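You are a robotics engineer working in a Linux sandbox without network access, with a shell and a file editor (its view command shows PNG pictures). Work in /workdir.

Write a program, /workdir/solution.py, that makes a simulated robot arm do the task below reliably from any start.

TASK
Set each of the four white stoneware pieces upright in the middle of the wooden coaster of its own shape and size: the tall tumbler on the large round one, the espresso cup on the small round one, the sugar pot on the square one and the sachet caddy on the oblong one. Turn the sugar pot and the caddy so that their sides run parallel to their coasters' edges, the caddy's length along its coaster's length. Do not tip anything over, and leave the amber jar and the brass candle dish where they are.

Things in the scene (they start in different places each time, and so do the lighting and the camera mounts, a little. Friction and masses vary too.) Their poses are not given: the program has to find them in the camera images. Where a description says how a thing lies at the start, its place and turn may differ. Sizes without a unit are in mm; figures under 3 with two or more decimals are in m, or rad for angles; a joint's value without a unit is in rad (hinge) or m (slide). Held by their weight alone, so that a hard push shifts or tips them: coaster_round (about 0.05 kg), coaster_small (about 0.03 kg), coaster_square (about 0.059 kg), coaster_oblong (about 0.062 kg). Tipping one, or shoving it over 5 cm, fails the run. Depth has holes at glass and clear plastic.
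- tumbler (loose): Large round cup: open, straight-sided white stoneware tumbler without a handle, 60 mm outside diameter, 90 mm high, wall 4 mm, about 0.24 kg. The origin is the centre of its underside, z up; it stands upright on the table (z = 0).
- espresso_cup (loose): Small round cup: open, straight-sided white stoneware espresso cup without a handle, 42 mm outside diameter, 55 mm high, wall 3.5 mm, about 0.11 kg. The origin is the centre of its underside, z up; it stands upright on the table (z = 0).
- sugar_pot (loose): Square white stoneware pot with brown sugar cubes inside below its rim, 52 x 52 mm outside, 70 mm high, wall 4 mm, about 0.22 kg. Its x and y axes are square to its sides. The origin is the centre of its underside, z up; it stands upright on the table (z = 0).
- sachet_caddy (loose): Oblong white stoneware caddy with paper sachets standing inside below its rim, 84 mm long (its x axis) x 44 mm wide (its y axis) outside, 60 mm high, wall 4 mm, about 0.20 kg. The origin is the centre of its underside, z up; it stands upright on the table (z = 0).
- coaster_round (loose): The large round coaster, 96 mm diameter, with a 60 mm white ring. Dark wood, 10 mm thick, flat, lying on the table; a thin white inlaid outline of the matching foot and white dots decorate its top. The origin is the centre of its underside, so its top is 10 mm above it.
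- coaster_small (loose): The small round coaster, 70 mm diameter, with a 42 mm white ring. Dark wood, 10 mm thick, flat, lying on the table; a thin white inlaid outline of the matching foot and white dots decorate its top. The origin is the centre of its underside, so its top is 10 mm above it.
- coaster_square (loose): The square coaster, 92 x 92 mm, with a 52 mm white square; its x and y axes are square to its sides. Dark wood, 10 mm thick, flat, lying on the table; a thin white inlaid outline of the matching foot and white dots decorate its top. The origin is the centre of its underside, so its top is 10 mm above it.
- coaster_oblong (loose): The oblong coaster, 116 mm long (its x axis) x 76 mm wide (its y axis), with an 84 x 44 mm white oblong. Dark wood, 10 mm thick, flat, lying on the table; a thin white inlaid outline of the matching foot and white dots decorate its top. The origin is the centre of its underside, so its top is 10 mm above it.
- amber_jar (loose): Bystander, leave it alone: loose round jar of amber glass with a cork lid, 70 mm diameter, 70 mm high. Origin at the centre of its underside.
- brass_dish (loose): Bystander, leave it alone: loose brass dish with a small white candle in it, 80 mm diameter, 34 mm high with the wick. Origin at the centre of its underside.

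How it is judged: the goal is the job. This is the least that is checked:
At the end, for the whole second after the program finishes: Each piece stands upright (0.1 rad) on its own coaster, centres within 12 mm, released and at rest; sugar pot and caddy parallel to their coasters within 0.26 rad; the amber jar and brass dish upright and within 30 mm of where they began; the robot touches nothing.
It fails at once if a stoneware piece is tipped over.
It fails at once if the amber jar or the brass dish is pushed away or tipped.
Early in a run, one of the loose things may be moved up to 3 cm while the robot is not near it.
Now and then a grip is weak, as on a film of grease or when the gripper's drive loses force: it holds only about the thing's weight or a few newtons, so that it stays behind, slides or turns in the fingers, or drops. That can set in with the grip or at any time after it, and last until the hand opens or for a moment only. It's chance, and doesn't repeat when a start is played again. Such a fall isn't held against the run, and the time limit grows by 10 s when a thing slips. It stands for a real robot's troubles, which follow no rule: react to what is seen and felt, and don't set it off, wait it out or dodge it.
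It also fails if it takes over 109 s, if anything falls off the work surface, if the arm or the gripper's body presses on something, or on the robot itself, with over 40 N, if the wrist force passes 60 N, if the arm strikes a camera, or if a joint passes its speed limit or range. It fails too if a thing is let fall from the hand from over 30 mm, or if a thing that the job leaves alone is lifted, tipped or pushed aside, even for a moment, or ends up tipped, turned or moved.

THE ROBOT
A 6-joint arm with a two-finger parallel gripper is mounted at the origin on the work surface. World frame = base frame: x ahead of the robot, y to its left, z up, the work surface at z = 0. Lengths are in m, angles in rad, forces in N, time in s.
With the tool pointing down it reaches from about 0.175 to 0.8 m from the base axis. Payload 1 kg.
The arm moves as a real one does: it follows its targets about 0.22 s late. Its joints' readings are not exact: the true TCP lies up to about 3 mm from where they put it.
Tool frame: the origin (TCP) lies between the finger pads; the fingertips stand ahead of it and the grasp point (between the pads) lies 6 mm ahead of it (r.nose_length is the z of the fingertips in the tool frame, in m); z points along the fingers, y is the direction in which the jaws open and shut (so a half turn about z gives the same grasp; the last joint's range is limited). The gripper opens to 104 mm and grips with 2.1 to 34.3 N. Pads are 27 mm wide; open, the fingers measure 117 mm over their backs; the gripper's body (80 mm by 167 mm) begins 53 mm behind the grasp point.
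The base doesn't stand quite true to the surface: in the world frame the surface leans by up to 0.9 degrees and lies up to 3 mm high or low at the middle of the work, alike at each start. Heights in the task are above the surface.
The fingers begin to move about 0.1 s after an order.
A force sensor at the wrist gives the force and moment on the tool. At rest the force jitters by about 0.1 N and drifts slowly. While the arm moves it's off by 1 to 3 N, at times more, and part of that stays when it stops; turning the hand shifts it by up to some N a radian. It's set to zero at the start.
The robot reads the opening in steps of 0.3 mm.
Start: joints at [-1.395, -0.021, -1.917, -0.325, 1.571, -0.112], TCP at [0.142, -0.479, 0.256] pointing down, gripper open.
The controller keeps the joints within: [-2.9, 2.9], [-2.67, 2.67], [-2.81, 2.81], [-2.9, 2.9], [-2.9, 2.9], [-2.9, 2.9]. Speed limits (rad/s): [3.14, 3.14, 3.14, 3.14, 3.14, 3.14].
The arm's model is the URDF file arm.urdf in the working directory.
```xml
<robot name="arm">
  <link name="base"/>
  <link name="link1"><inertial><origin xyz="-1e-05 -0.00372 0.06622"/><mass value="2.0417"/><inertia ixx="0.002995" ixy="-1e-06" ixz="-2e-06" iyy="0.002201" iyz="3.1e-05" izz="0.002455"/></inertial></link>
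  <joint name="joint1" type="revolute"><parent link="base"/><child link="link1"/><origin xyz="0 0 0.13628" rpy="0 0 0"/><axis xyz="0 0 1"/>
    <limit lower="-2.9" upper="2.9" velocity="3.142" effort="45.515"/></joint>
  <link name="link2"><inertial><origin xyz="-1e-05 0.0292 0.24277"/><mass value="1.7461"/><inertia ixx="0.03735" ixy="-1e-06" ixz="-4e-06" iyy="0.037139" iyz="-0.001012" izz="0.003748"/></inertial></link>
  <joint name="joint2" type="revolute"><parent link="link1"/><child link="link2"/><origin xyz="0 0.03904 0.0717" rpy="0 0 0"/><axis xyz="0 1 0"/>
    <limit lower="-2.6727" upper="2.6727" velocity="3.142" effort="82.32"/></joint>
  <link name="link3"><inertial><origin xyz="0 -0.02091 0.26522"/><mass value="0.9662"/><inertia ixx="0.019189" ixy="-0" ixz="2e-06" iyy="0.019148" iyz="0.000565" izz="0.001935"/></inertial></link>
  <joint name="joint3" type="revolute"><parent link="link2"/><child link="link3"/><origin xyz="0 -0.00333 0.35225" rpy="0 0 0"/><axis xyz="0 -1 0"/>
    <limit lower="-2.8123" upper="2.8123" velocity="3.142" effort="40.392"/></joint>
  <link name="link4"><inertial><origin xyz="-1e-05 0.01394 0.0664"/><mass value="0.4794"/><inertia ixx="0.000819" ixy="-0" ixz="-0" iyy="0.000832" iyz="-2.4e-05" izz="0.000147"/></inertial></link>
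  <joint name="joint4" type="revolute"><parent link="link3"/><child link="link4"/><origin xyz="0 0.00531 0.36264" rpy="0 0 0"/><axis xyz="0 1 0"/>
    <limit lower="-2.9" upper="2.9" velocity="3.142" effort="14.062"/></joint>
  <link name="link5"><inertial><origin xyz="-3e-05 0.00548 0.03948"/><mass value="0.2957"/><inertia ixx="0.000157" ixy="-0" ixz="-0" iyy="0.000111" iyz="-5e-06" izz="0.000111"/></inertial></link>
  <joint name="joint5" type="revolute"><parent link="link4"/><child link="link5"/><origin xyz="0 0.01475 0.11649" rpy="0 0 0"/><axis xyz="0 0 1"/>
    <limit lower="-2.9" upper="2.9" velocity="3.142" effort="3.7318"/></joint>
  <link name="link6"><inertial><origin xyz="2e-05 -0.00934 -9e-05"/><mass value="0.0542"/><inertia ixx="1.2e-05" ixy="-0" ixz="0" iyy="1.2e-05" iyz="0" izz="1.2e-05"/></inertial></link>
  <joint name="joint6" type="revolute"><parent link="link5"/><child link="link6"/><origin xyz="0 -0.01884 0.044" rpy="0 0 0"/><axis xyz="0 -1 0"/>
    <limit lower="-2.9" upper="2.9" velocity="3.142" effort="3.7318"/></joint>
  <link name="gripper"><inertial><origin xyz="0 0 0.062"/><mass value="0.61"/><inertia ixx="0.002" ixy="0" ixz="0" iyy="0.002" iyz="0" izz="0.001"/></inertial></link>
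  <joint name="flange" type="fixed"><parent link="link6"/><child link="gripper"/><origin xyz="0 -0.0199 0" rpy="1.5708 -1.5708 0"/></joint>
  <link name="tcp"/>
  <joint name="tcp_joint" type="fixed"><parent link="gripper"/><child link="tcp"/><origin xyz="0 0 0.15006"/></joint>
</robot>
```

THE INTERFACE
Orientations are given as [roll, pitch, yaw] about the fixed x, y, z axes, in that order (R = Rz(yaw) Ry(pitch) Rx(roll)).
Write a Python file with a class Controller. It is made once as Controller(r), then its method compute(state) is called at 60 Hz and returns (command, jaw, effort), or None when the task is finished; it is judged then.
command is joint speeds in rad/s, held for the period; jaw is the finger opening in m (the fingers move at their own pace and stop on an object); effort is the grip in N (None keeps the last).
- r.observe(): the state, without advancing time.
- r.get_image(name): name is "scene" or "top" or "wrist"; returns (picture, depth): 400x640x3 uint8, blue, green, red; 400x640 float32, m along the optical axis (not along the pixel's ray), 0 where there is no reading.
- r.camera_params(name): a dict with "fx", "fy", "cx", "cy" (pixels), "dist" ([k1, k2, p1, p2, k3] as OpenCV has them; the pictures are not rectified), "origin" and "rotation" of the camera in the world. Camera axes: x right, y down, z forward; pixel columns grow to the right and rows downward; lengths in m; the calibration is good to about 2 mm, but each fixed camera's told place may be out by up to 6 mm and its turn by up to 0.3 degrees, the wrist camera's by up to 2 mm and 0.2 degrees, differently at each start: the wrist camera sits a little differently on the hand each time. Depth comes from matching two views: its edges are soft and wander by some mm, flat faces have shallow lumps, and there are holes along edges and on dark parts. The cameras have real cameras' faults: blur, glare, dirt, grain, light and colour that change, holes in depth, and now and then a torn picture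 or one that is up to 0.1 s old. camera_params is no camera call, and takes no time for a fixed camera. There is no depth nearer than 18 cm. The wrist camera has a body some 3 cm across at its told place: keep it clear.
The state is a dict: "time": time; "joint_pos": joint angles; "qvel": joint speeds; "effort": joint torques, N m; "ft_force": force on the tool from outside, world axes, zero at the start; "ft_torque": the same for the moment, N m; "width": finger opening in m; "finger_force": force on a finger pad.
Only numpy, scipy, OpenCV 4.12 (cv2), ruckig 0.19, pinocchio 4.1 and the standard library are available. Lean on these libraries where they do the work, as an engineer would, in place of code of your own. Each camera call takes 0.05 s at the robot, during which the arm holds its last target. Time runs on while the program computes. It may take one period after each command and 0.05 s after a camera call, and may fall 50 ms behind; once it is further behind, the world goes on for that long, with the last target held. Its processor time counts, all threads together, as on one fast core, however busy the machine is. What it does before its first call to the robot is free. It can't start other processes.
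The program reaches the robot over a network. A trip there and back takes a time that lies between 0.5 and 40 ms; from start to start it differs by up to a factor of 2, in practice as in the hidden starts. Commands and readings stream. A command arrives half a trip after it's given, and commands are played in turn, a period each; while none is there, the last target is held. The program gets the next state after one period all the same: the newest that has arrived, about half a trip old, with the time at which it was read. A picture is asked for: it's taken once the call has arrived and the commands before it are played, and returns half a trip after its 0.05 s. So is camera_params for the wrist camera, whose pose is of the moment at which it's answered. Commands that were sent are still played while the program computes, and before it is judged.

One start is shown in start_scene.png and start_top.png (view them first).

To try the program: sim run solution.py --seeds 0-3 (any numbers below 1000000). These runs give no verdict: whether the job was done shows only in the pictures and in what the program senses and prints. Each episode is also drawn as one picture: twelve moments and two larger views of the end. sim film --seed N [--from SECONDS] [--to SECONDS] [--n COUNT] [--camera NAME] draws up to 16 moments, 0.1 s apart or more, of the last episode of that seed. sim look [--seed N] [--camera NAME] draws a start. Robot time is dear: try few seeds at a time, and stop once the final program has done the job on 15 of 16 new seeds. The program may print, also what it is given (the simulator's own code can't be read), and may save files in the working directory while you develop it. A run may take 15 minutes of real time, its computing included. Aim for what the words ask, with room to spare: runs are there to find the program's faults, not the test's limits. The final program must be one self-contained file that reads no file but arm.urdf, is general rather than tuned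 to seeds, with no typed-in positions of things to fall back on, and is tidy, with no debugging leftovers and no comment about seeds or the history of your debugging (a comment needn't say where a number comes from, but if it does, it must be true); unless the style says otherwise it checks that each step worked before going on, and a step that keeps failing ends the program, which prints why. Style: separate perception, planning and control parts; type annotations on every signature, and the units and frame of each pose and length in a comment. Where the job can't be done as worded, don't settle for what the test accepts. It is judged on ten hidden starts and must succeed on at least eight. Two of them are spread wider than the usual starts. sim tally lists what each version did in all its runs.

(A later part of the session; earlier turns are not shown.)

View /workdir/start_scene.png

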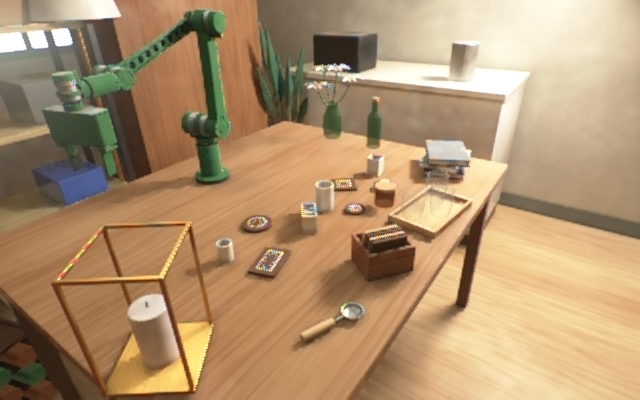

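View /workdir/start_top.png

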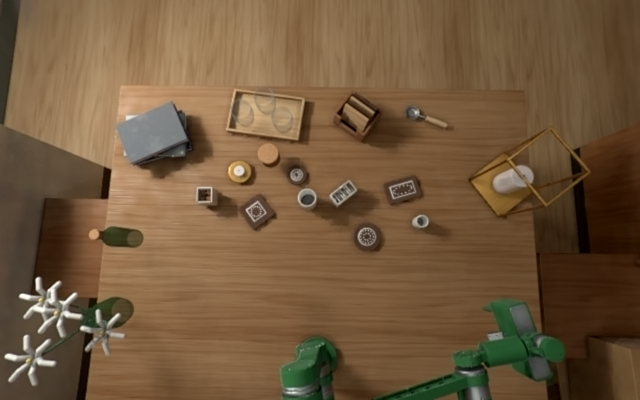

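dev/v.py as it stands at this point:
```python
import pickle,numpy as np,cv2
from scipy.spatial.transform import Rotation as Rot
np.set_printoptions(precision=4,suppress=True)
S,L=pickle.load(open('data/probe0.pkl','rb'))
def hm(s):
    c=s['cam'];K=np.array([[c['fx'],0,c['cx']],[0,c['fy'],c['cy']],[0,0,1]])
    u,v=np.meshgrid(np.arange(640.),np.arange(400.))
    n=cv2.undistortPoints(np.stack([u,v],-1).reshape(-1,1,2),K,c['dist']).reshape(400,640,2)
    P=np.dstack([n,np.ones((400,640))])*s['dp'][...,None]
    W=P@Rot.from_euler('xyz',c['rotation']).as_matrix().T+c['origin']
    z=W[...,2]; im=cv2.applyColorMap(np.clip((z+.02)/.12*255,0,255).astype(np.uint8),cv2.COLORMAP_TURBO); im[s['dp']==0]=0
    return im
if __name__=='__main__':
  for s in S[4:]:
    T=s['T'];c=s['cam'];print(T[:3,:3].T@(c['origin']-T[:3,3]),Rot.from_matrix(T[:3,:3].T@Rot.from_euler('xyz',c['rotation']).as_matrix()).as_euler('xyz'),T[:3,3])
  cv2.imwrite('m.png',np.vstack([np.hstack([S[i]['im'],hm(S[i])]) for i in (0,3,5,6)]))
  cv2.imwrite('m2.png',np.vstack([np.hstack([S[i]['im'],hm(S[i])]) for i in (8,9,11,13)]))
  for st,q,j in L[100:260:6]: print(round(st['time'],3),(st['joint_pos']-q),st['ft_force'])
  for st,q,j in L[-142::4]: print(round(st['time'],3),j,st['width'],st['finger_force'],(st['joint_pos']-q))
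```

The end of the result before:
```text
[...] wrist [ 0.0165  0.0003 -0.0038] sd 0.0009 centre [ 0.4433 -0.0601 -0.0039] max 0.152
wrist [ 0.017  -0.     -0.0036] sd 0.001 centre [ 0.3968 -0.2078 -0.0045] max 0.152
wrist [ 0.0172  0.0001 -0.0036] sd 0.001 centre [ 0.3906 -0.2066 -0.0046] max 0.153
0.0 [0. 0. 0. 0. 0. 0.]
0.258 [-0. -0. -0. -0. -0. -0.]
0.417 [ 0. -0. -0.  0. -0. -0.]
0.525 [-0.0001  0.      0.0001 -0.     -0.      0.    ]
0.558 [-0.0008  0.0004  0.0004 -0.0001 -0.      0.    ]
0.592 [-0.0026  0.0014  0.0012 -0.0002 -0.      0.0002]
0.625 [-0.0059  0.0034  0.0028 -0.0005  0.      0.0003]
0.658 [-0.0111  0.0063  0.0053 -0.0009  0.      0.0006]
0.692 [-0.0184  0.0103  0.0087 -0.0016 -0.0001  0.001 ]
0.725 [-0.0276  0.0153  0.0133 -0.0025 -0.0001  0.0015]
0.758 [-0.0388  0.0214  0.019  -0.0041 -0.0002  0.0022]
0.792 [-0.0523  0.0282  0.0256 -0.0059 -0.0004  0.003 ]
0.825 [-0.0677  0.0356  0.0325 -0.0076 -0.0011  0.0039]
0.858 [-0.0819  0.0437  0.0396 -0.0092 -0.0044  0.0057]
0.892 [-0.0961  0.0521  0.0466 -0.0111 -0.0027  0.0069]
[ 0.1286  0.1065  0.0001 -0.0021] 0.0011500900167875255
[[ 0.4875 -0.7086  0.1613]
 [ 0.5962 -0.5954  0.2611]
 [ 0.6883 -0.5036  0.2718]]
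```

```bash
cd /workdir; cat > solution.py <<'EOF'
"""Set four stoneware pieces on their coasters.

The wrist camera surveys the table and tells the things apart by their shape in depth. Each piece
is then looked at from close by, gripped from above and carried just over the table, around the
other things, so that it has only a short way to fall if the grip gives. It is lowered until its
coaster is felt, and the result is checked with another look.

Units are m, rad, s and N throughout. Frames:
  world  the robot's base frame.
  table  world x and y, with z measured up from the (slightly leaning) work surface.
  tool   origin at the TCP, z along the fingers, y along the jaws' travel.
A "hand pose" is [x, y, z, yaw] in the table frame: the grasp point, and the heading of the tool's
x axis, with the fingers pointing at the table.
"""
from __future__ import annotations

from collections import deque
from dataclasses import dataclass, replace
from typing import Any, Callable, Generator, Iterator

import cv2
import numpy as np
import pinocchio as pin
import ruckig
from scipy import ndimage, sparse
from scipy.optimize import least_squares
from scipy.sparse.csgraph import dijkstra
from scipy.spatial.transform import Rotation
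from scipy.special import expit

Array = np.ndarray
Steps = Generator[Array, None, Any]  # yields joint speeds in rad/s, one set per period

cv2.setNumThreads(1)


class StepFailed(Exception):
    """A step did not have the result that it should have."""


# ------------------------------------------------------------------------------------------------
# The things
# ------------------------------------------------------------------------------------------------

def wrap(angle: Any, period: float) -> Any:
    """The angle (rad) brought into [-period / 2, period / 2)."""
    return (angle + period / 2) % period - period / 2


def turned(xy: Array, yaw: float) -> Array:
    """Points (..., 2) turned by yaw (rad) about the origin."""
    c, s = np.cos(yaw), np.sin(yaw)
    return xy @ np.array([[c, s], [-s, c]])


@dataclass(frozen=True)
class Shape:
    """An upright prism. Sizes in m, in its own frame."""

    name: str
    length: float  # along x
    width: float  # along y
    height: float
    is_round: bool
    wall: float = 0.0

    @property
    def radius(self) -> float:
        """Radius (m) of the circle around the outline."""
        return self.length / 2 if self.is_round else float(np.hypot(self.length, self.width)) / 2

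    @property
    def symmetry(self) -> float:
        """The least turn (rad) that maps a cornered outline onto itself."""
        return np.pi / 2 if self.length == self.width else np.pi

    def distance(self, xy: Array) -> Array:
        """Distance (m) of points (..., 2; own frame) from the outline, negative inside."""
        if self.is_round:
            return np.linalg.norm(xy, axis=-1) - self.length / 2
        beyond = np.abs(xy) - [self.length / 2, self.width / 2]
        return np.linalg.norm(np.maximum(beyond, 0), axis=-1) + np.minimum(beyond.max(axis=-1), 0)


@dataclass(frozen=True)
class Thing:
    """A shape at a place."""

    shape: Shape
    xy: Array  # m, table frame
    yaw: float  # rad, table frame
    base: float = 0.0  # m, height of the underside in the table frame

    def local(self, xy: Array) -> Array:
        """Points (..., 2; m) taken from the table frame into the thing's own."""
        return turned(xy - self.xy, -self.yaw)

    def distance(self, xy: Array) -> Array:
        """Distance (m) of points (..., 2; table frame) from the outline, negative inside."""
        return self.shape.distance(self.local(xy))


COASTER_HEIGHT = 0.010  # m
COASTER_OF = {
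    Shape("espresso cup", 0.042, 0.042, 0.055, True, 0.0035):
        Shape("small round coaster", 0.070, 0.070, COASTER_HEIGHT, True),
    Shape("sachet caddy", 0.084, 0.044, 0.060, False, 0.004):
        Shape("oblong coaster", 0.116, 0.076, COASTER_HEIGHT, False),
    Shape("sugar pot", 0.052, 0.052, 0.070, False, 0.004):
        Shape("square coaster", 0.092, 0.092, COASTER_HEIGHT, False),
    Shape("tumbler", 0.060, 0.060, 0.090, True, 0.004):
        Shape("large round coaster", 0.096, 0.096, COASTER_HEIGHT, True),
}
PIECES = tuple(COASTER_OF)
COASTERS = tuple(COASTER_OF.values())


# ------------------------------------------------------------------------------------------------
# Perception
# ------------------------------------------------------------------------------------------------

MIN_DEPTH = 0.18  # m along the optical axis
MAP_CORNER = np.array([-0.10, -0.85])  # m, table frame
MAP_EXTENT = np.array([1.05, 1.70])  # m
MAP_CELL = 0.005  # m
BLOB_CELL = 0.0025  # m
UNSEEN_HEIGHT = 0.15  # m, assumed where no camera gets a reading, as at glassware
OUTLINE_SECTORS = 16


def disc(diameter: int) -> Array:
    """A round morphology kernel; the diameter is in cells."""
    return cv2.getStructuringElement(cv2.MORPH_ELLIPSE, (diameter, diameter))


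def cell_of(xy: Array, cell: float) -> tuple[Array, Array]:
    """Indices of points (..., 2; m, table frame) in a map of the given cell size (m)."""
    index = np.clip(((xy - MAP_CORNER) / cell).astype(int), 0, np.rint(MAP_EXTENT / cell).astype(int) - 1)
    return index[..., 0], index[..., 1]


def rasterise(points: Array, cell: float) -> Array:
    """Map of the greatest z (m) among the points (n, 3; table frame) in each cell; -inf if none."""
    top = np.full(np.rint(MAP_EXTENT / cell).astype(int), -np.inf, np.float32)
    np.maximum.at(top, cell_of(points[:, :2], cell), points[:, 2].astype(np.float32))
    return top


def plane_height(plane: Array, xy: Array) -> Array:
    """World z (m) of the plane z = a x + b y + c, given as [a, b, c], at the points (..., 2)."""
    return xy @ plane[:2] + plane[2]


def fit_table(points: Array) -> Array:
    """The plane [a, b, c] of the work surface among the points (n, 3; m, world frame)."""
    design = np.c_[points[:, :2], np.ones(len(points))]
    plane = np.zeros(3)
    for band in (0.025, 0.010, 0.006, 0.004, 0.003):
        near = np.abs(points[:, 2] - design @ plane) < band
        if near.sum() < 50:
            raise StepFailed("the table is not in the picture")
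        plane = np.linalg.lstsq(design[near], points[near, 2], rcond=None)[0]
    return plane


class Lens:
    """A camera's intrinsics."""

    def __init__(self, params: dict, size: tuple[int, int]) -> None:
        self.matrix = np.array([[params["fx"], 0, params["cx"]], [0, params["fy"], params["cy"]], [0, 0, 1]])
        self.distortion = np.asarray(params["dist"], float)
        pixels = np.dstack(np.meshgrid(np.arange(size[1]), np.arange(size[0]))).astype(np.float32)
        flat = cv2.undistortPoints(pixels.reshape(-1, 1, 2), self.matrix, self.distortion)
        self.rays = np.dstack([flat.reshape(*size, 2), np.ones(size, np.float32)])  # camera frame, z = 1

    def project(self, points: Array) -> Array:
        """Pixels (n, 2; column, row) of points (n, 3; m, camera frame)."""
        return cv2.projectPoints(points, np.zeros(3), np.zeros(3), self.matrix, self.distortion)[0][:, 0]


class View:
    """One depth picture, as points in the table frame."""

    def __init__(self, depth: Array, lens: Lens, params: dict) -> None:
        self.lens = lens
        self.origin = np.asarray(params["origin"], float)  # m, world frame
        self.rotation = Rotation.from_euler("xyz", params["rotation"]).as_matrix()  # camera to world
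        depth = cv2.medianBlur(depth, 3)
        valid = cv2.erode((depth > MIN_DEPTH).astype(np.uint8), disc(3)) > 0
        points = (lens.rays[valid] * depth[valid, None]) @ self.rotation.T + self.origin
        mapped = np.all(np.abs(points[:, :2] - MAP_CORNER - MAP_EXTENT / 2) < MAP_EXTENT / 2, axis=1)
        self.plane = fit_table(points[mapped][::40])
        points[:, 2] -= plane_height(self.plane, points[:, :2])
        self.heights = np.full(depth.shape, np.nan, np.float32)  # m, table frame, per pixel
        self.heights[valid] = points[:, 2]
        self.points = points[mapped & (points[:, 2] > -0.02)]  # (n, 3) m, table frame

    def around(self, xy: Array, reach: float) -> Array:
        """The points within a square of half-side reach (m) about xy (m, table frame)."""
        x, y = self.points[:, 0], self.points[:, 1]
        return self.points[(np.abs(x - xy[0]) < reach) & (np.abs(y - xy[1]) < reach)]

    def height_behind(self, points: Array) -> Array:
        """Height (m) of what is seen on the rays through points (n, 3; table frame), or NaN."""
        world = np.c_[points[:, :2], points[:, 2] + plane_height(self.plane, points[:, :2])]
        local = (world - self.origin) @ self.rotation
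        seen = np.full(len(points), np.nan)
        ahead = np.flatnonzero(np.abs(local[:, :2]).max(axis=1) < local[:, 2])
        if len(ahead):
            column, row = np.rint(self.lens.project(local[ahead])).astype(int).T
            inside = (row >= 0) & (row < self.heights.shape[0]) & (column >= 0) & (column < self.heights.shape[1])
            seen[ahead[inside]] = self.heights[row[inside], column[inside]]
        return seen


def thinned(points: Array, count: int) -> Array:
    """At most about count of the points, evenly picked."""
    return points[::max(1, len(points) // count)]


def fit_outline(guess: Thing, xy: Array, misfit: Callable[[Array], Array], scale: float) -> Thing:
    """The thing, shifted and turned to minimise misfit(distances of xy from its outline)."""
    def moved(change: Array) -> Thing:
        return replace(guess, xy=guess.xy + change[:2], yaw=guess.yaw + change[2:].sum() / guess.shape.radius)

    def residuals(change: Array) -> Array:
        return misfit(moved(change).distance(xy))

    start = np.zeros(2 if guess.shape.is_round else 3)
    return moved(least_squares(residuals, start, loss="cauchy", f_scale=scale, x_scale=0.005,
                               ftol=1e-4, max_nfev=20).x)


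def sectors_hit(thing: Thing, xy: Array) -> Array:
    """Which sectors of the thing's outline hold some of the points (n, 2; m, table frame)."""
    local = thing.local(xy) / [thing.shape.length, thing.shape.width]
    return np.histogram(np.arctan2(local[:, 1], local[:, 0]), OUTLINE_SECTORS, (-np.pi, np.pi))[0] >= 2


def fit_coaster(view: View, guess: Thing, min_coverage: float) -> Thing | None:
    """The coaster near the guess, from the step at its edge, of which min_coverage must show."""
    points = view.around(guess.xy, guess.shape.radius + 0.04)
    tall = cv2.dilate((rasterise(points, BLOB_CELL) > 0.018).astype(np.uint8), disc(5))
    points = points[tall[cell_of(points[:, :2], BLOB_CELL)] == 0]
    coaster = guess
    for softness, band in ((0.008, 0.035), (0.003, 0.015), (0.001, 0.008)):
        near = thinned(points[np.abs(coaster.distance(points[:, :2])) < band], 2000)
        raised = near[:, 2] > COASTER_HEIGHT / 2
        if min(raised.sum(), (~raised).sum()) < 30:
            return None
        coaster = fit_outline(coaster, near[:, :2], lambda d: expit(-d / softness) - raised, 1.0)
    distance = coaster.distance(points[:, :2])
    raised = points[:, 2] > COASTER_HEIGHT / 2
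    inside, outside = (distance < -0.002) & (distance > -0.012), (distance > 0.002) & (distance < 0.010)
    wrong = ((inside & ~raised) | (outside & raised)).sum() / max((inside | outside).sum(), 1)
    covered = sectors_hit(coaster, points[inside & raised, :2]) & sectors_hit(coaster, points[outside & ~raised, :2])
    return coaster if wrong < 0.05 and covered.mean() >= min_coverage else None


def fit_piece(view: View, guess: Thing) -> Thing | None:
    """The upright piece near the guess, from its rim."""
    shape = guess.shape
    points = view.around(guess.xy, shape.radius + 0.01)
    points = points[guess.distance(points[:, :2]) < 0.008]
    top = np.percentile(points[:, 2], 97)
    if not -0.009 < top - shape.height < COASTER_HEIGHT + 0.008:
        return None
    rim = thinned(points[points[:, 2] > top - 0.006, :2], 1000)
    piece = fit_outline(guess, rim, lambda d: d + shape.wall / 2, 0.002)
    on_wall = np.abs(piece.distance(rim) + shape.wall / 2) < 0.004
    if on_wall.mean() < 0.7 or sectors_hit(piece, rim[on_wall]).mean() < 0.75:
        return None
    return replace(piece, base=COASTER_HEIGHT if top - shape.height > COASTER_HEIGHT / 2 else 0.0)


def blob_guesses(mask: Array, shapes: tuple[Shape, ...]) -> Iterator[Thing]:
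    """For each blob in a BLOB_CELL map, the shapes of about its size, placed on it."""
    for contour in cv2.findContours(mask, cv2.RETR_EXTERNAL, cv2.CHAIN_APPROX_SIMPLE)[0]:
        xy = MAP_CORNER + (contour[:, 0, ::-1] + 0.5) * BLOB_CELL
        centre, (length, width), degrees = cv2.minAreaRect(xy.astype(np.float32))
        if length < width:
            length, width, degrees = width, length, degrees + 90
        for shape in shapes:
            if max(abs(length - shape.length), abs(width - shape.width)) < 0.012:
                yield Thing(shape, np.array(centre), np.radians(degrees))


def detect(view: View) -> list[Thing]:
    """The pieces and coasters that are in full view."""
    top = rasterise(view.points, BLOB_CELL)
    tall = cv2.morphologyEx((top > 0.040).astype(np.uint8), cv2.MORPH_CLOSE, disc(3))
    raised = cv2.morphologyEx((top > COASTER_HEIGHT / 2).astype(np.uint8), cv2.MORPH_CLOSE, disc(3))
    raised = cv2.morphologyEx(raised, cv2.MORPH_OPEN, disc(3))
    found = [fit_piece(view, guess) for guess in blob_guesses(tall, PIECES)]
    for guess in blob_guesses(raised, COASTERS):
        points = view.around(guess.xy, guess.shape.radius)
        heights = points[guess.distance(points[:, :2]) < -0.003, 2]
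        if len(heights) and abs(np.percentile(heights, 80) - COASTER_HEIGHT) < 0.004:
            found.append(fit_coaster(view, guess, 0.75))
    return [thing for thing in found if thing is not None]


class Scene:
    """What is known of the table: its plane, the things on it, and a map of heights."""

    def __init__(self, overview: View, arm_points: Array) -> None:
        """Start from the top camera's view; arm_points (n, 2; m) trace the arm in it."""
        self.plane = overview.plane
        self.things: dict[Shape, Thing] = {}
        top = rasterise(overview.points, MAP_CELL)
        self.centres = MAP_CORNER + (np.moveaxis(np.indices(top.shape), 0, -1) + 0.5) * MAP_CELL
        arm = np.zeros(top.shape, np.uint8)
        arm[cell_of(arm_points, MAP_CELL)] = 1
        top[cv2.dilate(arm, disc(57)) > 0] = -np.inf
        self.seen = np.isfinite(top)
        self.heights = np.where(top > 0.02, top, 0).astype(np.float32)  # m, table frame
        self.surface: list[Array] = []  # (n, 3) m, world frame

    def refine_plane(self, view: View) -> None:
        """Fit the table's plane anew, to this and the earlier views given here."""
        xy = thinned(view.points[np.abs(view.points[:, 2]) < 0.003, :2], 500)
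        self.surface.append(np.c_[xy, plane_height(view.plane, xy)])
        self.plane = fit_table(np.vstack(self.surface))

    def update(self, view: View) -> list[Thing]:
        """Take in a wrist view made with an empty hand; returns the things found in it."""
        movable = (self.heights > 0) & (self.heights < UNSEEN_HEIGHT)
        tops = np.c_[self.centres[movable], self.heights[movable]]
        gone = view.height_behind(tops) < tops[:, 2] - 0.005
        self.heights[movable] = np.where(gone, 0, tops[:, 2])
        top = rasterise(view.points, MAP_CELL)
        self.seen |= np.isfinite(top)
        self.heights = np.maximum(self.heights, np.where(top > 0.006, top, 0))
        found = detect(view)
        self.things.update({thing.shape: thing for thing in found})
        return found

    def obstacles(self, without: Shape | None = None) -> Array:
        """Map of heights (m, table frame), optionally less one piece."""
        unseen = cv2.morphologyEx((~self.seen).astype(np.uint8), cv2.MORPH_OPEN, disc(7))
        heights = np.maximum(self.heights, unseen * np.float32(UNSEEN_HEIGHT))
        if without is not None:
            heights[self.things[without].distance(self.centres) < 0.012] = 0
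        for shape, thing in self.things.items():
            if shape != without:
                inside = thing.distance(self.centres) < 0
                heights[inside] = np.maximum(heights[inside], thing.base + shape.height)
        return heights

    def forget(self, piece: Shape) -> None:
        """Take a piece that has been lifted off the map of heights."""
        self.heights[self.things[piece].distance(self.centres) < 0.012] = 0


class GripWatch:
    def __init__(self, picture: Array) -> None:
        pass

    def moved(self, picture: Array) -> bool:
        return False


# ------------------------------------------------------------------------------------------------
# Planning
# ------------------------------------------------------------------------------------------------

MAX_OPENING = 0.104  # m
JAW_GAP = 0.010  # m between each open finger and the piece
GRASP_POINT = 0.006  # m along tool z
FINGERTIP = 0.011  # m ahead of the grasp point
CARRY_CLEARANCE = 0.015  # m under the piece and the hand while carrying
REACH = (0.24, 0.76)  # m from the base axis
MAX_TWIST = 2.1  # rad between the hand's heading and the direction from the base to the hand
LATTICE_STRIDE = 2  # map cells
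YAW_STEP = np.pi / 12  # rad
TURN_COST = 0.06  # m of travel per rad


@dataclass(frozen=True)
class Part:
    """A piece of the hand or its load, seen from above."""

    outline: Thing  # hand frame: origin at the grasp point, x along the heading; base is its underside

    def cells(self, margin: float) -> Array:
        """Points (n, 2; m, hand frame) that fill the outline, grown by the margin (m)."""
        reach = self.outline.shape.radius + margin
        steps = np.linspace(-reach, reach, int(2 * reach / 0.004) + 2)
        xy = np.dstack(np.meshgrid(steps, steps)).reshape(-1, 2) + self.outline.xy
        return xy[self.outline.distance(xy) <= margin]

    def kernel(self, yaw: float, margin: float) -> Array:
        """The outline, grown by the margin (m) and turned by yaw (rad), as a MAP_CELL kernel."""
        half = int((np.linalg.norm(self.outline.xy) + self.outline.shape.radius + margin) / MAP_CELL) + 1
        xy = (np.moveaxis(np.indices((2 * half + 1, 2 * half + 1)), 0, -1) - half) * MAP_CELL
        return (self.outline.distance(turned(xy, -yaw)) <= margin).astype(np.uint8)


def hand_parts(opening: float) -> list[Part]:
    """The fingers at an opening (m), the gripper's body and the wrist camera."""
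    def box(name: str, length: float, width: float, x: float, underside: float) -> Part:
        return Part(Thing(Shape(name, length, width, 0.0, False), np.array([x, 0.0]), 0.0, underside))

    return [box("fingers", 0.032, opening + 0.020, 0.0, -FINGERTIP),
            box("body", 0.080, 0.167, 0.0, 0.053),
            box("camera", 0.070, 0.050, 0.075, 0.105)]


def needed_height(heights: Array, parts: list[Part], poses: Array, margin: float) -> Array:
    """Height (m) of the grasp point at which the parts would just touch something.

    poses is (n, 3): x, y, yaw in the table frame. The parts are grown sideways by the margin (m).
    """
    needed = np.full(len(poses), -np.inf)
    for part in parts:
        cells = part.cells(margin)
        under = [heights[cell_of(pose[:2] + turned(cells, pose[2]), MAP_CELL)].max() for pose in poses]
        needed = np.maximum(needed, np.array(under) - part.outline.base)
    return needed


def bearing(xy: Array) -> Array:
    """Direction (rad) from the base axis to points (..., 2; table frame)."""
    return np.arctan2(xy[..., 1], xy[..., 0])


def resampled(path: Array, spacing: float, turn_weight: float) -> Array:
    """A polyline whose last column is a yaw, at even steps (m); a rad counts as turn_weight m."""
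    weights = np.r_[np.ones(path.shape[1] - 1), turn_weight]
    along = np.r_[0, np.cumsum(np.linalg.norm(np.diff(path, axis=0) * weights, axis=1))]
    steps = np.linspace(0, along[-1], int(along[-1] / spacing) + 2)
    return np.column_stack([np.interp(steps, along, column) for column in path.T])


def rounded(path: Array, radius: float) -> Array:
    """A polyline of hand poses with its corners rounded over about radius (m)."""
    spacing = 0.002
    dense = resampled(path, spacing, TURN_COST)
    pad = int(4 * radius / spacing) + 1
    padded = np.pad(dense, ((pad, pad), (0, 0)), mode="reflect", reflect_type="odd")
    return ndimage.gaussian_filter1d(padded, radius / spacing, axis=0)[pad:-pad]


def plan_transit(heights: Array, start: Array, goal: Array) -> Array:
    """Hand poses along an arc about the base, for the empty hand, clear of everything on the map."""
    share = np.linspace(0, 1, 30)[:, None]
    ends = np.array([[np.linalg.norm(p[:2]), bearing(p), p[2], p[3]] for p in (start, goal)])
    radius, angle, z, yaw = (ends[0] + share * (ends[1] - ends[0])).T
    path = np.c_[radius * np.cos(angle), radius * np.sin(angle), z, yaw]
    needed = needed_height(heights, hand_parts(MAX_OPENING), path[:, [0, 1, 3]], 0.02) + 0.02
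    if np.all(needed <= z):
        return path
    path[:, 2] = np.maximum(z, needed.max())
    return rounded(np.vstack([start, path]), 0.008)


@dataclass(frozen=True)
class Grip:
    """A way to hold a piece."""

    piece: Shape
    height: float  # m, grasp point above the piece's underside
    crosswise: bool  # the jaws close along the piece's x axis

    @property
    def span(self) -> float:
        """The opening (m) when the piece is held."""
        return self.piece.length if self.crosswise else self.piece.width

    @property
    def opening(self) -> float:
        """The opening (m) for coming and going."""
        return min(self.span + 2 * JAW_GAP, MAX_OPENING)

    @property
    def load(self) -> Part:
        """The held piece."""
        return Part(Thing(self.piece, np.zeros(2), np.pi / 2 * self.crosswise, -self.height))

    def headings(self, thing: Thing) -> Array:
        """The hand's headings (rad, table frame) that suit the piece or its coaster."""
        if self.piece.is_round:
            yaws = np.arange(-24, 25) * YAW_STEP
        else:
            first = wrap(thing.yaw + np.pi / 2 * self.crosswise, self.piece.symmetry)
            yaws = first + np.arange(-4, 5) * self.piece.symmetry
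        return yaws[np.abs(yaws - bearing(thing.xy)) < MAX_TWIST - YAW_STEP]


@dataclass(frozen=True)
class Transfer:
    """How one piece gets to its coaster."""

    grip: Grip
    path: Array  # (n, 4) hand poses from above the piece's place to above the coaster

    @property
    def drop(self) -> float:
        """The greatest height (m) of the piece's underside over the table on the way."""
        return float(self.path[:, 2].max()) - self.grip.height


def grips(piece: Shape) -> Iterator[Grip]:
    """The ways to hold a piece, best first: deep in the fingers, and across its narrow side."""
    for depth in (min(0.6 * piece.height, 0.045), 0.020):
        for crosswise in (False, True)[:1 + (piece.length != piece.width)]:
            yield Grip(piece, piece.height - depth + FINGERTIP, crosswise)


def stance_costs(heights: Array, grip: Grip, thing: Thing, base: float) -> dict[float, float]:
    """Cost (m of travel) by heading (rad) for the open hand around a piece at the thing's place.

    base (m) is the height of the piece's underside there. Headings without room are left out.
    """
    yaws = grip.headings(thing)
    poses = np.c_[np.tile(thing.xy, (len(yaws), 1)), yaws]
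    costs = {}
    for margin, cost in ((0.004, 1.2), (0.009, 0.5), (0.016, 0.15), (0.028, 0.0)):
        free = needed_height(heights, hand_parts(grip.opening), poses, margin) + 0.007 < base + grip.height
        costs.update({yaw: cost + 0.03 * abs(yaw - bearing(thing.xy)) for yaw in yaws[free]})
    return costs


class Lattice:
    """Places and headings of the loaded hand. Travel is dear where it is high or near things."""

    def __init__(self, heights: Array, centres: Array, grip: Grip) -> None:
        self.xy = centres[::LATTICE_STRIDE, ::LATTICE_STRIDE]  # m, table frame
        self.yaws = np.arange(-14, 15) * YAW_STEP  # rad, table frame
        parts = hand_parts(grip.span)[:2] + [grip.load]
        half_turn = []
        for yaw in np.arange(round(np.pi / YAW_STEP)) * YAW_STEP:
            needed = np.max([cv2.dilate(heights, part.kernel(yaw, 0.011)) - part.outline.base for part in parts], 0)
            lift = needed - grip.height
            cost = 1 + 200 * lift + 4 * (lift > 0.004) + 30 * (lift > 0.020)
            cost += 25 * cv2.dilate(lift, disc(5)) + 15 * cv2.dilate(lift, disc(13))
            half_turn.append(cost[::LATTICE_STRIDE, ::LATTICE_STRIDE])
        self.cost = np.array(half_turn)[np.rint(self.yaws / YAW_STEP).astype(int) % len(half_turn)]
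        radius = np.linalg.norm(self.xy, axis=-1)
        angle = bearing(self.xy)
        in_reach = (radius > REACH[0]) & (radius < REACH[1]) & (np.abs(angle) < np.pi / 2)
        self.cost[~(in_reach & (np.abs(self.yaws[:, None, None] - angle) < MAX_TWIST))] = np.inf

    def node(self, poses: Array) -> Array:
        """Numbers of the nodes nearest to poses (..., 3: x, y in m, yaw in rad; table frame)."""
        place = np.rint((poses[..., :2] - self.xy[0, 0]) / (LATTICE_STRIDE * MAP_CELL)).astype(int)
        layer = np.rint((poses[..., 2] - self.yaws[0]) / YAW_STEP).astype(int)
        return np.ravel_multi_index((layer, place[..., 0], place[..., 1]), self.cost.shape, mode="clip")

    def route(self, start: Array, starts: dict[float, float], goal: Array, goals: dict[float, float]) -> Array:
        """The cheapest polyline (n, 3: x, y, yaw) between two places, given each end's stance costs."""
        cost = self.cost.ravel()
        nodes = np.flatnonzero(np.isfinite(cost))
        rows, columns = self.cost.shape[1:]
        pitch = LATTICE_STRIDE * MAP_CELL
        moves = [(dx * columns + dy, pitch * np.hypot(dx, dy)) for dx, dy in ((0, 1), (1, 0), (1, 1), (1, -1))]
        edges = []
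        for offset, length in moves + [(rows * columns, TURN_COST * YAW_STEP)]:
            tails = nodes[nodes + offset < len(cost)]
            tails = tails[np.isfinite(cost[tails + offset])]
            edges.append((tails, tails + offset, length * (cost[tails] + cost[tails + offset]) / 2))
        source = len(cost)
        entries = {int(self.node(np.r_[start, yaw])): yaw for yaw in starts}
        edges.append((np.full(len(entries), source), list(entries), [100 + starts[yaw] for yaw in entries.values()]))
        tails, heads, weights = (np.concatenate(column) for column in zip(*edges))
        graph = sparse.csr_matrix((weights, (tails, heads)), shape=(source + 1, source + 1))
        totals, previous = dijkstra(graph, directed=False, indices=source, return_predecessors=True)
        goal_yaw = min(goals, key=lambda yaw: totals[self.node(np.r_[goal, yaw])] + goals[yaw])
        chain = [int(self.node(np.r_[goal, goal_yaw]))]
        if not np.isfinite(totals[chain[0]]):
            raise StepFailed("the piece or its coaster is out of reach")
        while previous[chain[-1]] != source:
            chain.append(previous[chain[-1]])
        layer, row, column = np.unravel_index(chain[::-1], self.cost.shape)
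        between = np.c_[self.xy[row, column], self.yaws[layer]][1:-1]
        return self._straightened(np.vstack([np.r_[start, entries[chain[-1]]], between, np.r_[goal, goal_yaw]]))

    def _line_cost(self, start: Array, end: Array) -> float:
        """Cost (m of travel) of the straight line between two poses (x, y, yaw)."""
        length = np.linalg.norm((end - start) * [1, 1, TURN_COST])
        return length * self.cost.ravel()[self.node(np.linspace(start, end, int(length / 0.004) + 2))].mean()

    def _straightened(self, path: Array) -> Array:
        """The polyline without the corners that can be cut at no cost."""
        totals = np.r_[0, np.cumsum([self._line_cost(a, b) for a, b in zip(path, path[1:])])]
        kept = [0]
        while (here := kept[-1]) < len(path) - 1:
            kept.append(next((i for i in range(len(path) - 1, here + 1, -1)
                              if self._line_cost(path[here], path[i]) <= totals[i] - totals[here] + 0.01), here + 1))
        return path[kept]


def plan_transfer(scene: Scene, shape: Shape, heading: float | None = None) -> Transfer:
    """Choose a grip and a low path for a piece; a grasp near heading (rad) is preferred."""
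    piece, coaster = scene.things[shape], scene.things[COASTER_OF[shape]]
    heights = scene.obstacles(without=shape)
    for grip in grips(shape):
        starts = stance_costs(heights, grip, piece, piece.base)
        goals = stance_costs(heights, grip, coaster, COASTER_HEIGHT)
        if starts and goals:
            break
    else:
        raise StepFailed("there is no room for the hand at the piece or at its coaster")
    if heading is not None:
        starts = {yaw: cost + 0.1 * abs(yaw - heading) for yaw, cost in starts.items()}
    corners = Lattice(heights, scene.centres, grip).route(piece.xy, starts, coaster.xy, goals)
    track = resampled(rounded(corners, 0.010), 0.005, TURN_COST)
    needed = needed_height(heights, hand_parts(grip.span) + [grip.load], track, 0.006)
    z = ndimage.maximum_filter1d(needed, 7, mode="nearest")
    z = ndimage.uniform_filter1d(z, 5, mode="nearest") + CARRY_CLEARANCE
    return Transfer(grip, rounded(np.c_[track[:, :2], z, track[:, 2]], 0.004))


# ------------------------------------------------------------------------------------------------
# Control
# ------------------------------------------------------------------------------------------------

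PERIOD = 1 / 60  # s
MAX_JOINT_SPEED = 2.6  # rad/s
JOINT_MARGIN = 0.05  # rad
GRIP_FORCE = 25.0  # N
BUMP_FORCE = 15.0  # N
TOUCH_FORCE = 2.5  # N


@dataclass(frozen=True)
class Pace:
    """Limits on a move."""

    speed: float  # m/s
    acceleration: float  # m/s^2
    turn_rate: float  # rad/s of the last joint


TRANSIT = Pace(0.60, 1.8, 2.0)
APPROACH = Pace(0.22, 1.0, 1.5)
CARRY = Pace(0.20, 0.6, 1.3)
GENTLE = Pace(0.06, 0.4, 0.6)
FEELING = Pace(0.012, 0.2, 0.2)


class Arm:
    """Moves the hand along paths in the table frame and works the jaws."""

    def __init__(self) -> None:
        self.model = pin.buildModelFromUrdf("arm.urdf")
        self.data = self.model.createData()
        self.tcp = self.model.getFrameId("tcp")
        self.plane = np.zeros(3)  # the table's, see plane_height
        self.jaw = MAX_OPENING  # m
        self.states: deque[dict] = deque(maxlen=6)
        self.target = np.zeros(6)  # rad, the sum of the commands
        self.pose = np.zeros(4)  # the commanded hand pose

    @property
    def state(self) -> dict:
        """The newest readings."""
        return self.states[-1]

    def force(self) -> Array:
        """Smoothed force (N, world axes) on the tool."""
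        return np.mean([state["ft_force"] for state in list(self.states)[-3:]], axis=0)

    def tool(self, joints: Array) -> pin.SE3:
        """The tool frame in the world frame, at the joint angles (rad)."""
        pin.framesForwardKinematics(self.model, self.data, joints)
        return self.data.oMf[self.tcp].copy()

    def measured_pose(self) -> Array:
        """The hand pose according to the joints' readings."""
        tool = self.tool(self.state["joint_pos"])
        point = tool.act(np.array([0, 0, GRASP_POINT]))
        yaw = bearing(point) + wrap(bearing(tool.rotation[:, 0]) - bearing(point), 2 * np.pi)
        return np.r_[point[:2], point[2] - plane_height(self.plane, point[:2]), yaw]

    def outline(self) -> Array:
        """Points (n, 2; m, world x and y) along the arm from the base to the TCP."""
        tool = self.tool(self.state["joint_pos"])
        joints = np.array([frame.translation for frame in self.data.oMi] + [tool.translation])
        return np.linspace(joints[:-1, :2], joints[1:, :2], 20).reshape(-1, 2)

    def synchronise(self) -> None:
        """Take the readings as the target; for when the arm is at rest and touches nothing."""
        self.target = np.array(self.state["joint_pos"], float)
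        self.pose = self.measured_pose()

    def _step_to(self, pose: Array) -> Array:
        """Joint speeds (rad/s) that take the target to a nearby hand pose in one period."""
        lean = pin.exp3(np.array([self.plane[1], -self.plane[0], 0]))
        rotation = lean @ pin.rpy.rpyToMatrix(np.pi, 0, pose[3])
        point = np.r_[pose[:2], pose[2] + plane_height(self.plane, pose[:2])] - GRASP_POINT * rotation[:, 2]
        joints = self.target.copy()
        for _ in range(3):
            tool = self.tool(joints)
            error = np.r_[point - tool.translation, pin.log3(rotation @ tool.rotation.T)]
            jacobian = pin.computeFrameJacobian(self.model, self.data, joints, self.tcp, pin.LOCAL_WORLD_ALIGNED)
            joints += np.linalg.solve(jacobian.T @ jacobian + 1e-5 * np.eye(6), jacobian.T @ error)
        if np.any(np.abs(joints) > self.model.upperPositionLimit - JOINT_MARGIN):
            raise StepFailed("a joint would leave its range")
        speeds = (joints - self.target) / PERIOD
        speeds /= max(1.0, np.abs(speeds).max() / MAX_JOINT_SPEED)
        self.target += speeds * PERIOD
        self.pose = pose
        return speeds

    def follow(self, path: Array, pace: Pace, stop: Callable[[], bool] | None = None) -> Steps:
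        """Go along hand poses (n, 4). Returns False if stop() cut the move short."""
        path = np.vstack([self.pose, path])
        twist = (path[:, 3] - bearing(path[:, :2])) * pace.speed / pace.turn_rate
        along = np.r_[0, np.cumsum(np.linalg.norm(np.diff(np.c_[path[:, :3], twist], axis=0), axis=1))]
        limits = ruckig.InputParameter(1)
        limits.target_position = [along[-1]]
        limits.max_velocity, limits.max_acceleration = [pace.speed], [pace.acceleration]
        limits.max_jerk = [pace.acceleration / 0.1]
        profile = ruckig.Trajectory(1)
        ruckig.Ruckig(1).calculate(limits, profile)
        force = self.force()
        for time in np.arange(PERIOD, profile.duration + PERIOD, PERIOD):
            if stop is not None and stop():
                return False
            if np.linalg.norm(self.force() - force) > BUMP_FORCE:
                yield from self.back_off()
                raise StepFailed("the hand bumped into something")
            distance = profile.at_time(min(time, profile.duration))[0][0]
            yield self._step_to(np.array([np.interp(distance, along, column) for column in path.T]))
        return True

    def move_to_height(self, z: float, pace: Pace, stop: Callable[[], bool] | None = None) -> Steps:
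        """Go straight up or down to z (m, table frame). Returns False if stop() cut it short."""
        return (yield from self.follow(np.r_[self.pose[:2], z, self.pose[3]], pace, stop))

    def back_off(self) -> Steps:
        """Bring the target, which runs ahead of the arm, back to where the arm is now."""
        for pose in np.linspace(self.pose, self.measured_pose(), 4)[1:]:
            yield self._step_to(pose)

    def wait(self, duration: float) -> Steps:
        """Hold the target for a duration (s)."""
        for _ in range(round(duration / PERIOD)):
            yield np.zeros(6)

    def settle(self) -> Steps:
        """Wait for the arm to catch up with its target and come to rest."""
        yield from self.wait(0.25)
        for _ in range(round(0.8 / PERIOD)):
            if np.abs(self.state["joint_pos"] - self.states[0]["joint_pos"]).max() < 0.0012:
                return
            yield np.zeros(6)

    def lower_to_touch(self, z: float) -> Steps:
        """Lower the hand until its load is borne, at most to z (m, table frame). True if it is."""
        unloaded = self.force()[2]

        def touching() -> bool:
            return self.force()[2] - unloaded > TOUCH_FORCE

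        if (yield from self.move_to_height(z, FEELING, touching)):
            yield from self.wait(0.3)
        if not touching():
            return False
        yield from self.back_off()
        return True

    def move_jaws(self, opening: float, speed: float) -> Steps:
        """Move the jaws to an opening (m) at a speed (m/s), and wait until they stand still."""
        start = self.state["width"]
        for self.jaw in np.linspace(start, opening, int(abs(opening - start) / speed / PERIOD) + 2)[1:]:
            yield np.zeros(6)
        yield from self.wait(0.2)
        for _ in range(round(0.6 / PERIOD)):
            if np.ptp([state["width"] for state in self.states]) < 0.0005:
                return
            yield np.zeros(6)


# ------------------------------------------------------------------------------------------------
# The task
# ------------------------------------------------------------------------------------------------

SURVEY_HEIGHT = 0.35  # m, table frame
SURVEY_STOPS = ((0.55, -0.80), (0.55, -0.27), (0.55, 0.27), (0.55, 0.80),  # radius m, bearing rad
                (0.42, 1.00), (0.42, 0.35), (0.42, -0.35), (0.42, -1.00),
                (0.64, -0.55), (0.64, 0.00), (0.64, 0.55))
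FULL_SWEEP = 4  # stops that are made even if everything has been found
LOOK_HEIGHT = 0.18  # m, table frame
SEATED_OFFSET = 0.006  # m
SEATED_TURN = 0.10  # rad
MAX_FAILURES = 4  # per piece
WATCH_INTERVAL = 0.3  # s


class Controller:
    """Runs the task, one period per call of compute."""

    def __init__(self, r: Any) -> None:
        self.robot = r
        self.arm = Arm()
        self.lenses: dict[str, Lens] = {}
        self.scene: Scene
        self.steps = self._run()

    def compute(self, state: dict) -> tuple[Array, float, float] | None:
        """Joint speeds (rad/s), jaw opening (m) and grip (N), or None at the end."""
        self.arm.states.append(state)
        speeds = next(self.steps, None)
        return None if speeds is None else (speeds, float(self.arm.jaw), GRIP_FORCE)

    def _report(self, message: str) -> None:
        print(f"{self.arm.state['time']:5.1f} s  {message}")

    def _run(self) -> Steps:
        try:
            yield from self._survey()
            failures = dict.fromkeys(PIECES, 0)
            while failures:
                shape, transfer = self._choose(list(failures))
                try:
                    yield from self._seat(shape, transfer)
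                    del failures[shape]
                except StepFailed as why:
                    self._report(f"{shape.name}: {why}")
                    failures[shape] += 1
                    if failures[shape] >= MAX_FAILURES:
                        raise StepFailed(f"the {shape.name} failed {MAX_FAILURES} times") from why
            self._report("done: all four pieces were seen on their coasters")
        except StepFailed as why:
            self._report(f"giving up: {why}")

    # Looking

    def _view(self, camera: str, frames: int = 1) -> View:
        """A view from the median of some depth frames; the arm must be at rest."""
        depths = [self.robot.get_image(camera)[1] for _ in range(frames)]
        depth = np.median(depths, axis=0) if frames > 1 else depths[0]
        params = self.robot.camera_params(camera)
        if camera not in self.lenses:
            self.lenses[camera] = Lens(params, depth.shape)
        return View(depth, self.lenses[camera], params)

    def _hover(self, xy: Array, z: float, yaw: float) -> Steps:
        """Bring the empty hand to rest over xy (m, table frame), at z (m) or as low as is safe."""
        self.arm.jaw = MAX_OPENING
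        yield from self.arm.follow(plan_transit(self.scene.obstacles(), self.arm.pose, np.r_[xy, z, yaw]), TRANSIT)
        yield from self.arm.settle()

    def _survey(self) -> Steps:
        """Map the table from above, then sweep it with the wrist camera until all is found."""
        self.scene = Scene(self._view("top", 3), self.arm.outline())
        self.arm.plane = self.scene.plane
        self.arm.synchronise()
        for count, (radius, angle) in enumerate(SURVEY_STOPS, 1):
            yield from self._hover(turned(np.array([radius, 0]), angle), SURVEY_HEIGHT, angle)
            view = self._view("wrist")
            self.scene.update(view)
            self.scene.refine_plane(view)
            yield from self.arm.wait(PERIOD)
            self.arm.plane = self.scene.plane
            self.arm.synchronise()
            missing = [shape.name for shape in PIECES + COASTERS if shape not in self.scene.things]
            if count >= FULL_SWEEP and not missing:
                return
        raise StepFailed("not found: " + ", ".join(missing))

    def _locate(self, shape: Shape) -> Steps:
        """Find a thing under the empty hand in two pictures that agree; returns it, or None."""
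        sightings: list[Thing] = []
        for _ in range(4):
            view = self._view("wrist")
            found = {thing.shape: thing for thing in self.scene.update(view)}
            for coaster in COASTERS:
                known = self.scene.things[coaster]
                if coaster not in found and np.linalg.norm(known.xy - self.arm.pose[:2]) < 0.08:
                    self.scene.things[coaster] = found[coaster] = fit_coaster(view, known, 0.4) or known
            yield from self.arm.wait(PERIOD)
            if shape in found:
                if any(np.linalg.norm(found[shape].xy - other.xy) < 0.0015 for other in sightings):
                    return found[shape]
                sightings.append(found[shape])
        return None

    def _look_at(self, shape: Shape, yaw: float) -> Steps:
        """Hover over a thing with the heading yaw (rad), and measure where it is."""
        for z in (LOOK_HEIGHT, SURVEY_HEIGHT, LOOK_HEIGHT):
            yield from self._hover(self.scene.things[shape].xy, z, yaw)
            thing = yield from self._locate(shape)
            if thing is not None and z == LOOK_HEIGHT and np.linalg.norm(thing.xy - self.arm.pose[:2]) < 0.06:
                return
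        raise StepFailed(f"the {shape.name} is not to be seen standing where it was")

    def _seating_error(self, shape: Shape) -> tuple[float, float]:
        """A piece's offset (m) and turn (rad) from its coaster, as last seen."""
        piece, coaster = self.scene.things[shape], self.scene.things[COASTER_OF[shape]]
        turn = 0.0 if shape.is_round else abs(wrap(piece.yaw - coaster.yaw, shape.symmetry))
        return float(np.linalg.norm(piece.xy - coaster.xy)), turn

    # Moving the pieces

    def _choose(self, waiting: list[Shape]) -> tuple[Shape, Transfer]:
        """The first piece that has a low path, or else the one with the least high path."""
        options, reasons = [], []
        for shape in waiting:
            try:
                options.append((shape, plan_transfer(self.scene, shape)))
            except StepFailed as why:
                reasons.append(f"{shape.name}: {why}")
                continue
            if options[-1][1].drop < 0.03:
                break
        if not options:
            raise StepFailed("; ".join(reasons))
        return min(options, key=lambda option: option[1].drop)

    def _seat(self, shape: Shape, transfer: Transfer) -> Steps:
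        """Put one piece on its coaster and check the result."""
        yield from self._look_at(COASTER_OF[shape], transfer.path[-1, 3])
        yield from self._look_at(shape, transfer.path[0, 3])
        transfer = plan_transfer(self.scene, shape, self.arm.pose[3])
        try:
            yield from self._pick(transfer)
            yield from self._carry(transfer)
        finally:
            pass
        yield from self.arm.move_jaws(transfer.grip.opening, 0.10)
        self.scene.things[shape] = replace(self.scene.things[shape], xy=self.arm.pose[:2])
        yield from self.arm.move_to_height(LOOK_HEIGHT, APPROACH)
        yield from self._look_at(shape, self.arm.pose[3])
        offset, turn = self._seating_error(shape)
        if offset > SEATED_OFFSET or turn > SEATED_TURN:
            raise StepFailed(f"stands {offset * 1000:.1f} mm and {turn:.2f} rad off its coaster")
        self._report(f"{shape.name}: on its coaster, {offset * 1000:.1f} mm and {turn:.2f} rad off")

    def _pick(self, transfer: Transfer) -> Steps:
        grip, (x, y, _, yaw) = transfer.grip, transfer.path[0]
        piece = self.scene.things[grip.piece]
        self.arm.jaw = grip.opening
        above = np.array([x, y, self.arm.pose[2], yaw])
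        yield from self.arm.follow(rounded(np.array([self.arm.pose, above, [x, y, piece.base + grip.height, yaw]]), 0.006), APPROACH)
        yield from self.arm.settle()
        yield from self.arm.move_jaws(grip.span - 0.012, 0.10)
        self.arm.jaw = 0.0
        yield from self.arm.wait(0.2)
        if abs(self.arm.state["width"] - grip.span) > 0.004:
            raise StepFailed("the jaws did not close on it squarely")
        self.scene.forget(grip.piece)

    def _carry(self, transfer: Transfer) -> Steps:
        grip = transfer.grip
        watch = GripWatch(self.robot.get_image("wrist")[0])
        due = [0.0]

        def slipped() -> bool:
            if self.arm.state["time"] < due[0]:
                return False
            due[0] = self.arm.state["time"] + WATCH_INTERVAL + 0.07
            return watch.moved(self.robot.get_image("wrist")[0])

        yield from self.arm.follow(transfer.path[0], GENTLE)
        yield from self.arm.settle()
        yield from self.arm.follow(transfer.path, CARRY, slipped)
        yield from self.arm.settle()
        known = self.scene.things[COASTER_OF[grip.piece]]
        coaster = fit_coaster(self._view("wrist"), known, 0.3)
        print("   in-hand coaster", None if coaster is None else (turned(coaster.xy - known.xy, -self.arm.pose[3]) * 1000, coaster.yaw - known.yaw), self.arm.measured_pose() - self.arm.pose)
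        ok = yield from self.arm.lower_to_touch(COASTER_HEIGHT + grip.height - 0.006)
        print("   touch", ok, self.arm.pose[2] - grip.height, "drop", transfer.drop)
EOF
cat > dev/rec.py <<'EOF'

# ---- recorder (development only)
import pickle as _pk, os as _os
_Base = Controller
class _R:
    def __init__(s, r, o): s.r=r; s.o=o; s.nose_length=r.nose_length
    def observe(s): return s.r.observe()
    def get_image(s, n):
        im, dp = s.r.get_image(n); a=s.o.arm
        s.o.shots.append(dict(name=n, im=im, dp=dp, cam=None, t=a.state['time'], pose=a.pose.copy(), jaw=a.jaw, st=a.state, plane=a.plane.copy())); return im, dp
    def camera_params(s, n):
        c = s.r.camera_params(n)
        if s.o.shots: s.o.shots[-1]['cam']=c
        return c
class Controller(_Base):
    def __init__(s, r):
        s.shots=[]; s.log=[]; s.saved=False; super().__init__(_R(r, s))
    def save(s):
        if s.saved: return
        s.saved=True
        q=s.shots[0]['cam'] or s.shots[2]['cam']
        k=f"{_os.getpid()}_{int(abs(q['origin'][0])*1e6)%10000}"
        for h in s.shots: h['dp']=(h['dp']*1e4).astype(np.uint16)
        _pk.dump((s.shots,s.log),open(f'data/run_{k}.pkl','wb')); print('saved',k)
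    def compute(s, st):
        try: out = super().compute(st)
        except Exception:
            import traceback; print(traceback.format_exc()); out=None
        s.log.append((st, s.arm.pose.copy(), s.arm.jaw, s.arm.measured_pose()))
        if out is None or st['time']>135: s.save()
        return out
EOF
cat > dev/t1.py <<'EOF'
import sys,pickle,time; sys.path.insert(0,'.')
from solution import *
np.set_printoptions(precision=4,suppress=True,linewidth=150)
S,L=pickle.load(open('data/probe0.pkl','rb'))
arm=Arm(); arm.states.append(L[0][0])
t=time.time()
sc=Scene(View(np.median([s['dp'] for s in S[:3]],axis=0),Lens(S[0]['cam'],(400,640)),S[0]['cam']),arm.outline()); print(time.time()-t)
lens=Lens(S[4]['cam'],(400,640))
def show(h): return cv2.resize(cv2.applyColorMap(np.clip(h/.16*255,0,255).astype(np.uint8),cv2.COLORMAP_TURBO)[::-1,::-1],None,fx=3,fy=3,interpolation=0)
a=show(sc.obstacles())
for s in S[4:]:
    t=time.time(); v=View(s['dp'],lens,s['cam']); t1=time.time(); f=sc.update(v); print(round(t1-t,3),round(time.time()-t1,3),[(x.shape.name,x.xy,round(float(x.yaw),3),x.base) for x in f])
cv2.imwrite('m.png',np.vstack([a,show(sc.obstacles())]))
EOF
python3 dev/t1.py
```

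View /workdir/m.png

```text
0.4437587261199951
0.067 0.141 [('large round coaster', array([ 0.3913, -0.2051]), 1.071, 0.0)]
0.082 0.165 [('large round coaster', array([ 0.3888, -0.2038]), 0.0, 0.0)]
0.051 0.154 [('sugar pot', array([ 0.4786, -0.089 ]), 0.16, 0.0), ('large round coaster', array([ 0.3866, -0.2049]), 0.785, 0.0)]
0.051 0.254 [('small round coaster', array([0.4346, 0.2621]), 0.785, 0.0), ('large round coaster', array([ 0.3859, -0.2067]), 0.785, 0.0)]
0.081 0.109 [('small round coaster', array([0.4339, 0.2615]), 2.191, 0.0)]
0.081 0.089 [('small round coaster', array([0.4334, 0.2623]), 1.571, 0.0)]
0.035 0.06 [('small round coaster', array([0.4346, 0.2631]), 1.571, 0.0)]
0.033 0.151 [('espresso cup', array([ 0.483 , -0.2515]), 1.107, 0.0), ('sugar pot', array([ 0.4793, -0.0889]), 0.169, 0.0), ('large round coaster', array([ 0.3863, -0.2052]), 0.644, 0.0)]
0.046 0.134 [('espresso cup', array([ 0.4839, -0.2522]), 2.356, 0.0), ('large round coaster', array([ 0.3873, -0.2041]), 3.142, 0.0)]
0.041 0.153 [('espresso cup', array([ 0.4837, -0.2525]), 2.356, 0.0), ('large round coaster', array([ 0.3872, -0.2044]), 2.456, 0.0)]
```

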